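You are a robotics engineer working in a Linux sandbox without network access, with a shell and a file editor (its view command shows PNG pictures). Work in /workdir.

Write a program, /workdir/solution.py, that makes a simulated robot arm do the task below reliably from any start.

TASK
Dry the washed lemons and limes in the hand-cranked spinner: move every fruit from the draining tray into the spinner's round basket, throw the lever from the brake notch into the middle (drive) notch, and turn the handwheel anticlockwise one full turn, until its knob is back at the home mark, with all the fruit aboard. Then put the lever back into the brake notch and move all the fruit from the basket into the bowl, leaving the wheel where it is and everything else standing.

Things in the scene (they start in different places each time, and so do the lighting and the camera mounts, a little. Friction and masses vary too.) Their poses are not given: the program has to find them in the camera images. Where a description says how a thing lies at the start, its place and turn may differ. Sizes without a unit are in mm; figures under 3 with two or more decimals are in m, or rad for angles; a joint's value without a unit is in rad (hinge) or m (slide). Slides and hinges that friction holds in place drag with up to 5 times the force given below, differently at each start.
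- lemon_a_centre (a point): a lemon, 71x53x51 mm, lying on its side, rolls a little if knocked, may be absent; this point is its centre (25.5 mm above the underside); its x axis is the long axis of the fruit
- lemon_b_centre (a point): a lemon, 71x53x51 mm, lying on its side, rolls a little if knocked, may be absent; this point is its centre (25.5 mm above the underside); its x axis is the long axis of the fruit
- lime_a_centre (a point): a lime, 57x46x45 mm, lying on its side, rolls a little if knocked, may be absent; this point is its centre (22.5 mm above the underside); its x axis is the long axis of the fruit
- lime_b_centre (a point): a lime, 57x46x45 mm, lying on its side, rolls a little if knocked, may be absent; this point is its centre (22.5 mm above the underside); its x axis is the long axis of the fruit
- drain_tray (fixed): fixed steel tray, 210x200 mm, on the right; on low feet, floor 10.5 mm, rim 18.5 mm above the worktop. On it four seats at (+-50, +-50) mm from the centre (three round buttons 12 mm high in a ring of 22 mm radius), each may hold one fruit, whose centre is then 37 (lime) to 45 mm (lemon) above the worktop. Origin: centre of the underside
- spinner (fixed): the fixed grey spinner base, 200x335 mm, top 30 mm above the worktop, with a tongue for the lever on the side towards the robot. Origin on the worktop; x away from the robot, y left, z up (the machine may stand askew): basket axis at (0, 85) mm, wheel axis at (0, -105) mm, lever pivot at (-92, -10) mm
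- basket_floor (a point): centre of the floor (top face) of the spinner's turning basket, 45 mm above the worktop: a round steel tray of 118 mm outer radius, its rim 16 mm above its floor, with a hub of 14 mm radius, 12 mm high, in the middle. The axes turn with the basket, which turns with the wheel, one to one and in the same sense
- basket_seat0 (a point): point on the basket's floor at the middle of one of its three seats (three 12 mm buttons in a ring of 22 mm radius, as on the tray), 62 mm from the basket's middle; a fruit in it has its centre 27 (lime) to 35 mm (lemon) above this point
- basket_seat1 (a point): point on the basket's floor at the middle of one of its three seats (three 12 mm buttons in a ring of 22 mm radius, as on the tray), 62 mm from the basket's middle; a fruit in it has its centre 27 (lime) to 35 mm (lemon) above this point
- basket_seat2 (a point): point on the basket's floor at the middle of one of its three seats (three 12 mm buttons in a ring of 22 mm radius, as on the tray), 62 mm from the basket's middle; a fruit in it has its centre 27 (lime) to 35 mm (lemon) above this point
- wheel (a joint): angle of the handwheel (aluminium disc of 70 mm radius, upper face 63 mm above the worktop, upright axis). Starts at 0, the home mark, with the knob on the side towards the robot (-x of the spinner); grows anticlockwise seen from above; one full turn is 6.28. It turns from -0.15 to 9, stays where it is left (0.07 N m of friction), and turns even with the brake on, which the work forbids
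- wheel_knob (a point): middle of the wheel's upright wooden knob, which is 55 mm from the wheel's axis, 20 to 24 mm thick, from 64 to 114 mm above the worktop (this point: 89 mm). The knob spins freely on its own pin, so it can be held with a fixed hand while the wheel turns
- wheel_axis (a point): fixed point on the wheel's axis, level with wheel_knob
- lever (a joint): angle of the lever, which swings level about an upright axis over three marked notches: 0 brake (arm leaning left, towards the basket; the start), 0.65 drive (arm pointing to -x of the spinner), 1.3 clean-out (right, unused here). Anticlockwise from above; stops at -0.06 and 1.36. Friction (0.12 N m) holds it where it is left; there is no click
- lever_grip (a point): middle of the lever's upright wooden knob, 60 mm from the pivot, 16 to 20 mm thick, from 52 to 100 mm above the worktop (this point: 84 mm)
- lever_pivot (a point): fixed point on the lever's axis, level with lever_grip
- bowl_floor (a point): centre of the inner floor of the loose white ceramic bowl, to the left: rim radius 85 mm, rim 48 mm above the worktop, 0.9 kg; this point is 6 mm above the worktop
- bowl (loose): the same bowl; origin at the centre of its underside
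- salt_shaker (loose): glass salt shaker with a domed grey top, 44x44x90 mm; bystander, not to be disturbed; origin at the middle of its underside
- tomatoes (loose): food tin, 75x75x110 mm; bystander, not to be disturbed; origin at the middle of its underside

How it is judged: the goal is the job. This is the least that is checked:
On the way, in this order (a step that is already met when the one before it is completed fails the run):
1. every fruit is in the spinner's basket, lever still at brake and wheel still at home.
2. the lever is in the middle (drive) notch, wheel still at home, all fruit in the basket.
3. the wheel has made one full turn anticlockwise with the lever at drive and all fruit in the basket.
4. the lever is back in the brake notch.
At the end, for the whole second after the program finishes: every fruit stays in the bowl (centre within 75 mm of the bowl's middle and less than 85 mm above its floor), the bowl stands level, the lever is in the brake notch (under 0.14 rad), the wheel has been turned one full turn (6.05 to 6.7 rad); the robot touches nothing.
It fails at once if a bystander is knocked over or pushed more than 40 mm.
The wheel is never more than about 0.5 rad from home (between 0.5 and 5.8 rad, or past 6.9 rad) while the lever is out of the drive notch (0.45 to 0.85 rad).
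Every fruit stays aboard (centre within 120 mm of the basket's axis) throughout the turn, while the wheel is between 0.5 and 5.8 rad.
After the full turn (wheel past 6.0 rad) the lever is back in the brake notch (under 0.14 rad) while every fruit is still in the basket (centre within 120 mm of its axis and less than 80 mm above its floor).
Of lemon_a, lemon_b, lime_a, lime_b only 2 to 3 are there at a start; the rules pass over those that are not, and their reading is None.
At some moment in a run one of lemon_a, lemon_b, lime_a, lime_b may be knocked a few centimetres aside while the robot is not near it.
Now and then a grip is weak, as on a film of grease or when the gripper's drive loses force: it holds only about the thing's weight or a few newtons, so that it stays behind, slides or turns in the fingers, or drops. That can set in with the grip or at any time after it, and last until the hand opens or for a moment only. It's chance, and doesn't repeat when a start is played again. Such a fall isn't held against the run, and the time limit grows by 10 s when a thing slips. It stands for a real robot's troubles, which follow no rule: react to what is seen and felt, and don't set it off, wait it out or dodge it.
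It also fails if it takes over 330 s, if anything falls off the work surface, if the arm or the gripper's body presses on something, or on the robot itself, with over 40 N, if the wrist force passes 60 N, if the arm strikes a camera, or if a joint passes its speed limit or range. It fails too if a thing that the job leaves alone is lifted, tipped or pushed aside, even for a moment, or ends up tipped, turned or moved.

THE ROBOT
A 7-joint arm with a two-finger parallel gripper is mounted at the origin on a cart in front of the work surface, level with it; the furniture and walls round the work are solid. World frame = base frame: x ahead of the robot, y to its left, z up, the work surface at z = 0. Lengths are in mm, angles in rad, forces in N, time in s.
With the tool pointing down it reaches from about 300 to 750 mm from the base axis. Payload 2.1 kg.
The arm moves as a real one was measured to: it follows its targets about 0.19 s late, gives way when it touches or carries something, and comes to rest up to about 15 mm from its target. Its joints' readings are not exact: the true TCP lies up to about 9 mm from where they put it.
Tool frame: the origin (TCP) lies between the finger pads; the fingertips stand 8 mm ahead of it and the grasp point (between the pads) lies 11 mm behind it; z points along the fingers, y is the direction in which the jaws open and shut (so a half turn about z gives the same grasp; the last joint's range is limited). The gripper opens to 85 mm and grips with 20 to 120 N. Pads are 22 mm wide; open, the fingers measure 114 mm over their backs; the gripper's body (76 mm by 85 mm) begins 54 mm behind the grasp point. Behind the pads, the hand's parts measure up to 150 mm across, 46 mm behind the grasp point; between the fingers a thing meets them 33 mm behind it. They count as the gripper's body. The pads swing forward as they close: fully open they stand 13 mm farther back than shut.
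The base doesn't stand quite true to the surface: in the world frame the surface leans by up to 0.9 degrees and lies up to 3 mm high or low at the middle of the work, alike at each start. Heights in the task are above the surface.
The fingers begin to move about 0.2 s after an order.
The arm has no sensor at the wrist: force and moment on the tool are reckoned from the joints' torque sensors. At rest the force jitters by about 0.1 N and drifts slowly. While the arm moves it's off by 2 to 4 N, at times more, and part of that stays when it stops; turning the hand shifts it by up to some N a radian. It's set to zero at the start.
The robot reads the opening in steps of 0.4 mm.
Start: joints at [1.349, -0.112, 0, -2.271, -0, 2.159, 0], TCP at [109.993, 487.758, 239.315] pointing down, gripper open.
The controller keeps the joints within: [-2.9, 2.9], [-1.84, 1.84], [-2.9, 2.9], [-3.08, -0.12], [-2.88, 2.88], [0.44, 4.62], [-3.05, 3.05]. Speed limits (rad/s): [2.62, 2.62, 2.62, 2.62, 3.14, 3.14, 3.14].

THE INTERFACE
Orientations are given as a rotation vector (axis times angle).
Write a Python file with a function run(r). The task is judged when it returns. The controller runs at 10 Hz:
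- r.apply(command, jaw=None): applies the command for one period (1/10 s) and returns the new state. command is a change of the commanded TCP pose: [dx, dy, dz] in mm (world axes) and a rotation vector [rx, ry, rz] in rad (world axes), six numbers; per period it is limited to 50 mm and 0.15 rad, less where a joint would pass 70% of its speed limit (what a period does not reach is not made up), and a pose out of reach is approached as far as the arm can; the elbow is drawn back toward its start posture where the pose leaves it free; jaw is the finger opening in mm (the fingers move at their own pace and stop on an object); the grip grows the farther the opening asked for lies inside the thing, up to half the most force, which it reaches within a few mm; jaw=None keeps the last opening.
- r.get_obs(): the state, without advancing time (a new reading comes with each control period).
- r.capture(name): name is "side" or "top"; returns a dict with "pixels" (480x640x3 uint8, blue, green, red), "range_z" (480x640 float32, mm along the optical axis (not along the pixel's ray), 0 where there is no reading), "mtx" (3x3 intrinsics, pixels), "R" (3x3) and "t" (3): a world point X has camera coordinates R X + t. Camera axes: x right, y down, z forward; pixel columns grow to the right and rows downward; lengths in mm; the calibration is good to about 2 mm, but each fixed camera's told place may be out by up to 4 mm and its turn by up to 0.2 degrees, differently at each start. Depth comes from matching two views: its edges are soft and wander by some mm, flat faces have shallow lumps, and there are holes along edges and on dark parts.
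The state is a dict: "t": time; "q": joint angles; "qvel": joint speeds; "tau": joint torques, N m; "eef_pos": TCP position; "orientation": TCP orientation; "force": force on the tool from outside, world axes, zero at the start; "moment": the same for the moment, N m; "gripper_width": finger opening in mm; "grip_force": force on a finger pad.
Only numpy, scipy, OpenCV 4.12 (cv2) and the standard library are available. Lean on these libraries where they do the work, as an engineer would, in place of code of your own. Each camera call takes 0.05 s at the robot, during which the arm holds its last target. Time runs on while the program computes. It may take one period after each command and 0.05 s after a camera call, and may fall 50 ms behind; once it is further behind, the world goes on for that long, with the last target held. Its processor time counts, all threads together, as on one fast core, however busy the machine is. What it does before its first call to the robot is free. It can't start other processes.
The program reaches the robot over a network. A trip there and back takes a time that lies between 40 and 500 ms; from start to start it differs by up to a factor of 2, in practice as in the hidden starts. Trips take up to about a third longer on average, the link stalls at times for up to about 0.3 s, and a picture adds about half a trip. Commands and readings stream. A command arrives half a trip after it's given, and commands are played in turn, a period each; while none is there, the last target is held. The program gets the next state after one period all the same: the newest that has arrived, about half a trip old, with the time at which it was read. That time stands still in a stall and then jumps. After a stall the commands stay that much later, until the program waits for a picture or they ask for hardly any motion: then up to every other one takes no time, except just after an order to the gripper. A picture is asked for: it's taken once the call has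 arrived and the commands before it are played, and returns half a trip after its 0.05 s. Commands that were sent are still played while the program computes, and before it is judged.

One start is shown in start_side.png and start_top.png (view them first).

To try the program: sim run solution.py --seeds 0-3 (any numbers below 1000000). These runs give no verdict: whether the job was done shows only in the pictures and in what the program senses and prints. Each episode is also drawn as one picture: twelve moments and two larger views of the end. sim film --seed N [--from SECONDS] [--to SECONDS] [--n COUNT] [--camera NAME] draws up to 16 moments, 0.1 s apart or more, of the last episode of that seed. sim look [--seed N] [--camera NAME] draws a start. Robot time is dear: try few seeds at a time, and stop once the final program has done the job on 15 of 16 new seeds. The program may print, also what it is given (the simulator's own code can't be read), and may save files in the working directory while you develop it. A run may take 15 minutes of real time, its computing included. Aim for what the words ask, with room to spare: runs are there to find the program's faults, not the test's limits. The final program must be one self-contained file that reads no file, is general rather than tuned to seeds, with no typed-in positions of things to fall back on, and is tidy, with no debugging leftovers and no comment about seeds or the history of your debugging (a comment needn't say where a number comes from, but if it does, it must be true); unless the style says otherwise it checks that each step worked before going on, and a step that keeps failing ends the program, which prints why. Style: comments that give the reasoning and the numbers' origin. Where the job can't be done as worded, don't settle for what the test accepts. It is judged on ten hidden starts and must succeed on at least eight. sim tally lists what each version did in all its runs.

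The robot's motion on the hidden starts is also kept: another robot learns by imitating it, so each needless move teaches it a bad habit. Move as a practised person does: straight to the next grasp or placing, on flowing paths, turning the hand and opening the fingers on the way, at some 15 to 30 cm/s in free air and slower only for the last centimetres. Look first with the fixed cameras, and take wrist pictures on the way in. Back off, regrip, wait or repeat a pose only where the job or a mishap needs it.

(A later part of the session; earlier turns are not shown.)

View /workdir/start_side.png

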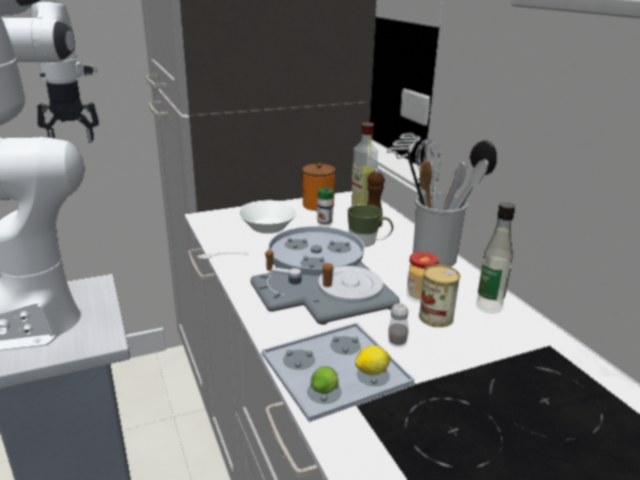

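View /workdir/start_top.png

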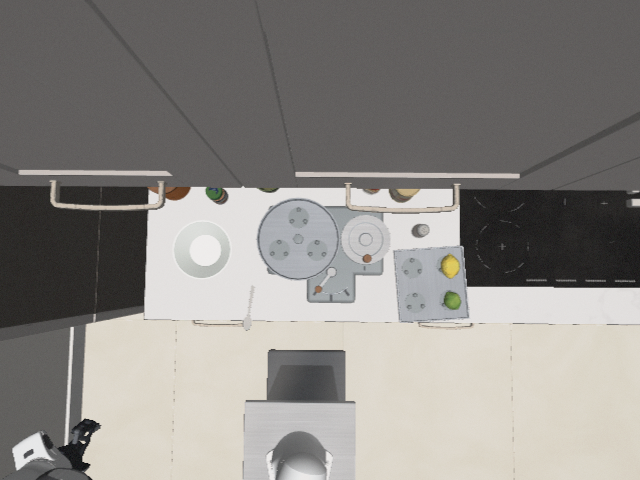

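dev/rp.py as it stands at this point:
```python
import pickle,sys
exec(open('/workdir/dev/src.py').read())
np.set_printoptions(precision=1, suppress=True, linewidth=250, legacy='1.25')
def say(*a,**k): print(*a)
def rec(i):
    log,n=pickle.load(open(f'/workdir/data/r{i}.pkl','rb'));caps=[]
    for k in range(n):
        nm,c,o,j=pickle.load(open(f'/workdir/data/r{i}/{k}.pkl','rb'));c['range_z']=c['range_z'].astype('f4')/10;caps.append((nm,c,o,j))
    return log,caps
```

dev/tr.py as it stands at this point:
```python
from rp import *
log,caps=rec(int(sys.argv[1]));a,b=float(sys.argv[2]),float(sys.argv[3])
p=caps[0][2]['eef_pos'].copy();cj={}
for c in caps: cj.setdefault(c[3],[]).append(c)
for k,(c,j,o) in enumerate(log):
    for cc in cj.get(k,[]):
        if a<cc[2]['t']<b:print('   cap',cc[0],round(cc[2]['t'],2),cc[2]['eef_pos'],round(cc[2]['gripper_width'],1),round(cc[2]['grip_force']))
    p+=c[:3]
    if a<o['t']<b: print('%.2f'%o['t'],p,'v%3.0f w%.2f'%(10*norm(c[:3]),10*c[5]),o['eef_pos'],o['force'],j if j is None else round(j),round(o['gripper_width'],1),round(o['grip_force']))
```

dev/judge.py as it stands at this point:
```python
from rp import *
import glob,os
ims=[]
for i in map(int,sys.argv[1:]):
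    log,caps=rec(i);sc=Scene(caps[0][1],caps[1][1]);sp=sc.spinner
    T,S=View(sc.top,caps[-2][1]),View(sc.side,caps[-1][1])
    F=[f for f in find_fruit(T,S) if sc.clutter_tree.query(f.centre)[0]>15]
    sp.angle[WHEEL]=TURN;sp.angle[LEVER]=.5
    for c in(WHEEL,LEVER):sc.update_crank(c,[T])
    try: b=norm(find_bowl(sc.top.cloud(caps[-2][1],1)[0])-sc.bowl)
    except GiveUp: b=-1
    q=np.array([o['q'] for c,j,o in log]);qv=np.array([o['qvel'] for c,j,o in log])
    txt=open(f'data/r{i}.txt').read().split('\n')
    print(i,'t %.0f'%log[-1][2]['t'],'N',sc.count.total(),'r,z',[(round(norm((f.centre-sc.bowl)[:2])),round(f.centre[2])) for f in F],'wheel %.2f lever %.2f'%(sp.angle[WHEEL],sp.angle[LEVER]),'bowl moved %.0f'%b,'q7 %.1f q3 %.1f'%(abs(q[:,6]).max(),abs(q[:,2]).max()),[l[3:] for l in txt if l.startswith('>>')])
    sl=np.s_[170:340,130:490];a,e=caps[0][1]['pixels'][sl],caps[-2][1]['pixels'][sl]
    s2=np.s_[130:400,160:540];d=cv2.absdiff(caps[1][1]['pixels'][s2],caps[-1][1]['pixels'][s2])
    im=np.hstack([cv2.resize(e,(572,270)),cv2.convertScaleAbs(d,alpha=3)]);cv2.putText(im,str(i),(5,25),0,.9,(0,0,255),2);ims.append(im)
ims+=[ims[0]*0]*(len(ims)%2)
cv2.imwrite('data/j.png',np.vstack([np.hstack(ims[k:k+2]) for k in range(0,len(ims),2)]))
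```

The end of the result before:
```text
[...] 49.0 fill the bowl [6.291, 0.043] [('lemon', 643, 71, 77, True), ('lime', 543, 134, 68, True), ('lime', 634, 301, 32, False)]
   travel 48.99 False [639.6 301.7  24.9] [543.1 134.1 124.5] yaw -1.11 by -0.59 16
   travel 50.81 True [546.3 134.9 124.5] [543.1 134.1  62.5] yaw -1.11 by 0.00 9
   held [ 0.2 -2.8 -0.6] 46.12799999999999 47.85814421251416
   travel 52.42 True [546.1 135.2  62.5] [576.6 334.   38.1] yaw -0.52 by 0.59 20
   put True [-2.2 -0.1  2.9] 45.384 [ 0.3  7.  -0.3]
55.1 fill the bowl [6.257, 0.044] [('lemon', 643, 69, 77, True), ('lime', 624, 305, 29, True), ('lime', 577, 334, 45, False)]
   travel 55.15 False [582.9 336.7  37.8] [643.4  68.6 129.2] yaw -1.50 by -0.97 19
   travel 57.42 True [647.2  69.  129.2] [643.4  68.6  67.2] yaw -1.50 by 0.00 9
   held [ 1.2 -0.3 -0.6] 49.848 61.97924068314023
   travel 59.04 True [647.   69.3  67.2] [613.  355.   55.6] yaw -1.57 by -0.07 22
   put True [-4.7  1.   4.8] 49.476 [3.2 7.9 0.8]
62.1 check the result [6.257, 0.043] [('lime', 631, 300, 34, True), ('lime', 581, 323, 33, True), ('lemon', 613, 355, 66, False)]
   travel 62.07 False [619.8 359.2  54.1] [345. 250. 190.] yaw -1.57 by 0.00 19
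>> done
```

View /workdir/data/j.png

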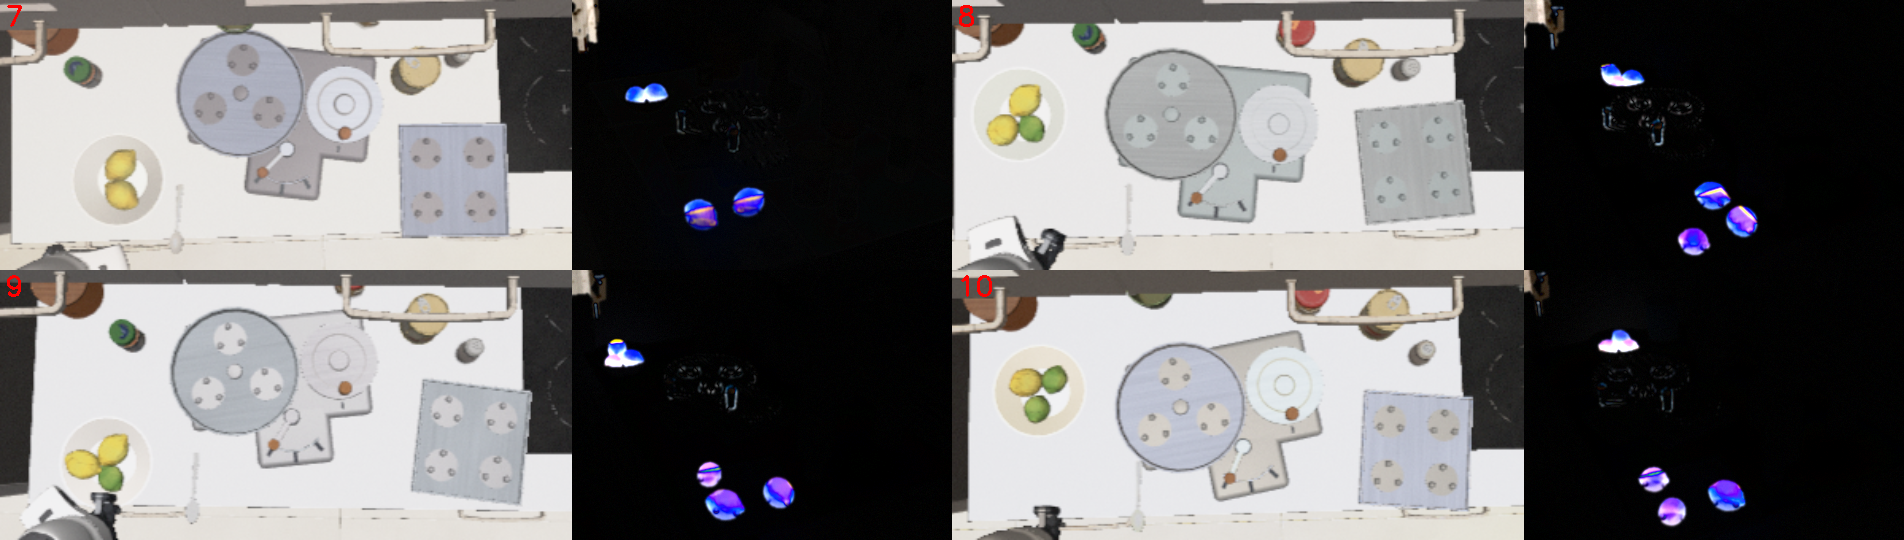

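```bash
cd /workdir; sed -i "s/,'bowl moved %.0f'%b//; /try: b=/d; /except GiveUp: b/d" dev/judge.py; cat > dev/t8.py <<'E'
from rp import *
for i in (7,8,9,10):
    log,caps=rec(i);sc=Scene(caps[0][1],caps[1][1]);sp=sc.spinner;print('rec',i)
    for k,(n,c,o,j) in enumerate(caps):
        if k>3 and not 19<o['t']<54: continue
        V=View(sc.top if n=='top' else sc.side,c);r=[]
        for cr in(WHEEL,LEVER):
            sp.angle[cr]=0.999;sc.update_crank(cr,[V]);r.append('  -  ' if sp.angle[cr]==.999 else '%5.2f'%sp.angle[cr])
        print('%.0f%s %s'%(o['t'],n[0],'/'.join(r)),end=' | ')
    print()
E
python3 dev/t8.py; grep -e ' sw ' -e closed data/r9.txt | awk '{print}' | sed -n '1,14p;44,70p'; python3 dev/tr.py 9 32.6 34
```

```text
rec 7
0t  0.00/ 0.01 | 0s -0.05/-0.01 | 6t  0.01/ 0.01 | 6s   -  /-0.00 | 19t  0.01/  -   | 20s -0.05/-0.01 | 22t  0.01/  -   | 22s -0.06/  -   | 26t   -  /  -   | 27s   -  / 0.72 | 33t  0.08/  -   | 34s  0.03/  -   | 37s  0.03/-0.04 | 38t  0.08/  -   | 39s  0.03/-0.04 | 42t  0.09/-0.02 | 42s  0.03/-0.04 | 44s  0.03/-0.04 | 45t  0.09/-0.02 | 46s  0.01/-0.04 | 49t  0.05/-0.02 | 49s  0.00/-0.04 | 51t  0.05/-0.02 | 51s -0.01/-0.04 | 51t  0.05/-0.02 | 52s  0.00/-0.04 | 
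rec 8
0t  0.00/-0.00 | 0s -0.03/ 0.02 | 6t  0.00/-0.00 | 6s -0.03/ 0.02 | 19t  0.01/  -   | 19s -0.07/ 0.02 | 22s -0.07/ 0.02 | 24t  0.01/-0.00 | 24s   -  / 0.02 | 28t  0.01/-0.00 | 28s -0.07/ 0.02 | 31t  0.01/  -   | 31s -0.07/  -   | 35t   -  /  -   | 35s   -  / 0.71 | 41t  0.06/  -   | 41s  0.01/  -   | 45s  0.00/ 0.05 | 46t  0.05/  -   | 46s  0.00/ 0.05 | 49t  0.09/ 0.02 | 50s  0.06/ 0.05 | 52s  0.06/ 0.04 | 53t  0.09/ 0.03 | 53s  0.06/ 0.05 | 
rec 9
0t  0.00/ 0.01 | 0s  0.01/ 0.03 | 5t  0.00/ 0.01 | 5s   -  / 0.04 | 20t  0.00/ 0.01 | 20s  0.01/ 0.04 | 23s   -  / 0.04 | 25t  0.00/ 0.01 | 25s   -  /  -   | 29t  0.00/  -   | 29s  0.01/ 0.03 | 31t  0.00/  -   | 32s  0.01/  -   | 36t   -  /  -   | 36s   -  / 0.74 | 43t  0.07/  -   | 43s  0.07/  -   | 46s  0.07/ 0.03 | 48t  0.07/  -   | 48s  0.07/ 0.03 | 51t  0.08/-0.00 | 51s  0.08/ 0.03 | 53s  0.08/ 0.03 | 
rec 10
0t -0.01/ 0.01 | 0s -0.00/ 0.03 | 6t -0.01/ 0.01 | 6s   -  / 0.03 | 19s -0.00/ 0.03 | 22s -0.00/ 0.03 | 23t -0.01/ 0.01 | 24s -0.00/ 0.03 | 27t -0.01/ 0.01 | 28s -0.01/ 0.03 | 30t -0.01/  -   | 30s -0.01/  -   | 34t   -  /  -   | 34s   -  / 0.67 | 41t  0.01/  -   | 41s  0.03/  -   | 44s  0.02/ 0.07 | 46t  0.01/  -   | 46s  0.02/ 0.07 | 49t  0.01/ 0.04 | 49s  0.02/ 0.07 | 51s  0.02/ 0.06 | 52t  0.01/ 0.04 | 52s  0.02/ 0.07 | 
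   closed [2.2 0.4 0.7] [-5.  -0.4  0.2] 17.483999999999998
      sw 31.83 lead 0.05 ang 0.01 r 58.3 z 85.7 [-5.1 -0.4  0.1] 17.5 59
      sw 31.93 lead 0.13 ang 0.01 r 58.3 z 85.7 [-5.  -0.2  0. ] 17.5 59
      sw 32.04 lead 0.26 ang 0.01 r 58.3 z 85.7 [-4.8 -0.1  0.1] 17.5 59
      sw 32.12 lead 0.41 ang 0.01 r 58.3 z 85.7 [-4.8  0.   0. ] 17.5 59
      sw 32.21 lead 0.53 ang 0.01 r 58.2 z 85.6 [-6.5  0.1  3. ] 17.5 59
      sw 32.33 lead 0.62 ang 0.11 r 58.0 z 85.6 [-5.3 -0.   2.2] 17.5 59
      sw 32.42 lead 0.69 ang 0.24 r 57.7 z 85.6 [-4.8  0.8  1.7] 17.5 59
      sw 32.53 lead 0.73 ang 0.38 r 57.4 z 85.6 [-5.2  2.3  2.2] 17.5 59
      sw 32.61 lead 0.76 ang 0.46 r 57.3 z 85.6 [-3.5  1.8  1.8] 17.5 59
      sw 32.74 lead 0.78 ang 0.58 r 57.1 z 85.7 [-1.2  0.2 -1.6] 17.5 59
      sw 32.83 lead 0.78 ang 0.63 r 57.0 z 85.7 [ 0.  0. -3.] 17.5 59
   closed [ 0.5 -0.7 -0.9] [-7.3 -1.2 -0.4] 21.204
      sw 36.05 lead 0.06 ang 0.02 r 54.6 z 98.1 [-7.3 -1.4  0.1] 21.2 59
      sw 39.05 lead 6.36 ang 5.51 r 55.4 z 98.2 [-3.1  4.2  1.9] 21.2 59
      sw 39.14 lead 6.40 ang 5.76 r 55.2 z 98.2 [-3.6  2.4  0.3] 21.2 59
      sw 39.24 lead 6.45 ang 6.01 r 55.1 z 98.1 [-2.6 -0.6  0.4] 21.2 59
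      sw 39.34 lead 6.50 ang 6.19 r 55.0 z 98.1 [-0.2 -1.5 -2. ] 21.2 59
      sw 39.42 lead 6.50 ang 6.28 r 54.9 z 98.1 [-1.2  0.3 -2.6] 21.2 59
   closed [1.9 1.1 0.1] [-2.7 -0.8 -0.3] 17.483999999999998
      sw 42.90 lead 0.69 ang 0.73 r 57.9 z 85.1 [-2.4 -1.1 -0. ] 17.5 59
      sw 43.00 lead 0.60 ang 0.73 r 57.9 z 85.0 [-2.3 -1.1  0.2] 17.5 59
      sw 43.10 lead 0.48 ang 0.73 r 57.9 z 85.1 [-1.7 -0.9 -0.5] 17.5 59
      sw 43.20 lead 0.31 ang 0.72 r 57.8 z 85.0 [-5.9 -0.8  3.4] 17.5 59
      sw 43.30 lead 0.18 ang 0.65 r 58.0 z 85.0 [-6.  -1.   4.3] 17.5 59
      sw 43.41 lead 0.09 ang 0.52 r 58.2 z 85.0 [-7.3 -2.4  3.9] 17.5 59
      sw 43.49 lead 0.04 ang 0.41 r 58.5 z 85.1 [-6.  -1.8  2. ] 17.5 59
      sw 43.59 lead -0.02 ang 0.27 r 59.0 z 85.2 [-1.6 -5.3 -3.8] 17.5 59
      sw 43.70 lead -0.05 ang 0.15 r 59.3 z 85.2 [ 0.3 -3.8 -3.2] 17.5 59
      sw 43.80 lead -0.05 ang 0.08 r 59.5 z 85.2 [-1.6 -3.8 -3.4] 17.5 59
      sw 43.88 lead -0.05 ang 0.04 r 59.6 z 85.2 [-0.3 -2.9 -2.7] 17.5 59
      sw 44.00 lead -0.05 ang -0.01 r 59.7 z 85.2 [ 0.7 -5.  -4.6] 17.5 59
32.61 [492.5 -47.4  90.5] v 16 w0.28 [493.1 -30.   90.4] [-3.5  1.8  1.8] None 17.5 59
32.74 [492.7 -48.6  90.5] v 12 w0.21 [493.2 -36.7  90.5] [-1.2  0.2 -1.6] None 17.5 59
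32.83 [492.6 -48.6  90.5] v  1 w0.00 [493.5 -39.5  90.5] [ 0.  0. -3.] None 17.5 59
32.93 [493.5 -39.5  90.5] v 91 w0.00 [493.8 -41.7  90.5] [-0.  -1.2 -4.7] 48 17.5 59
33.03 [493.5 -39.5  90.5] v  0 w0.00 [494.1 -43.3  90.5] [ 1.  -0.1 -2.6] None 17.5 59
33.13 [493.5 -39.5  90.5] v  0 w0.00 [494.2 -43.9  90.5] [-0.1 -2.4 -2.4] None 17.5 59
33.24 [493.5 -39.5  90.5] v  0 w0.00 [494.2 -43.8  90.4] [-1.5 -3.5 -2.6] None 19.7 1
33.31 [493.5 -39.5  90.5] v  0 w0.00 [493.6 -43.5  90. ] [-1.7 -2.3 -2.6] None 29.4 0
33.44 [493.5 -39.5  93.3] v 28 w0.00 [493.2 -42.5  89.6] [-2.3 -2.7 -3.2] None 47.6 0
33.53 [493.5 -39.5 101.7] v 83 w0.00 [493.2 -42.   89.6] [-1.5 -2.6 -2.6] None 48.0 0
33.62 [493.5 -39.5 115.6] v139 w0.00 [493.3 -41.6  89.6] [-1.5 -2.3 -2.1] None 48.0 0
33.74 [494.9 -40.6 134.3] v187 w0.00 [493.3 -41.5  89.7] [-1.7 -2.1 -2. ] 52 48.0 0
33.83 [501.6 -45.9 149.4] v174 w-0.02 [493.9 -41.5  90.9] [-1.9 -2.9 -3. ] 52 48.0 0
33.94 [514.4 -55.9 160.2] v195 w-0.11 [495.5 -41.8  97.2] [-2.6 -2.4 -2.3] 52 48.0 0
```

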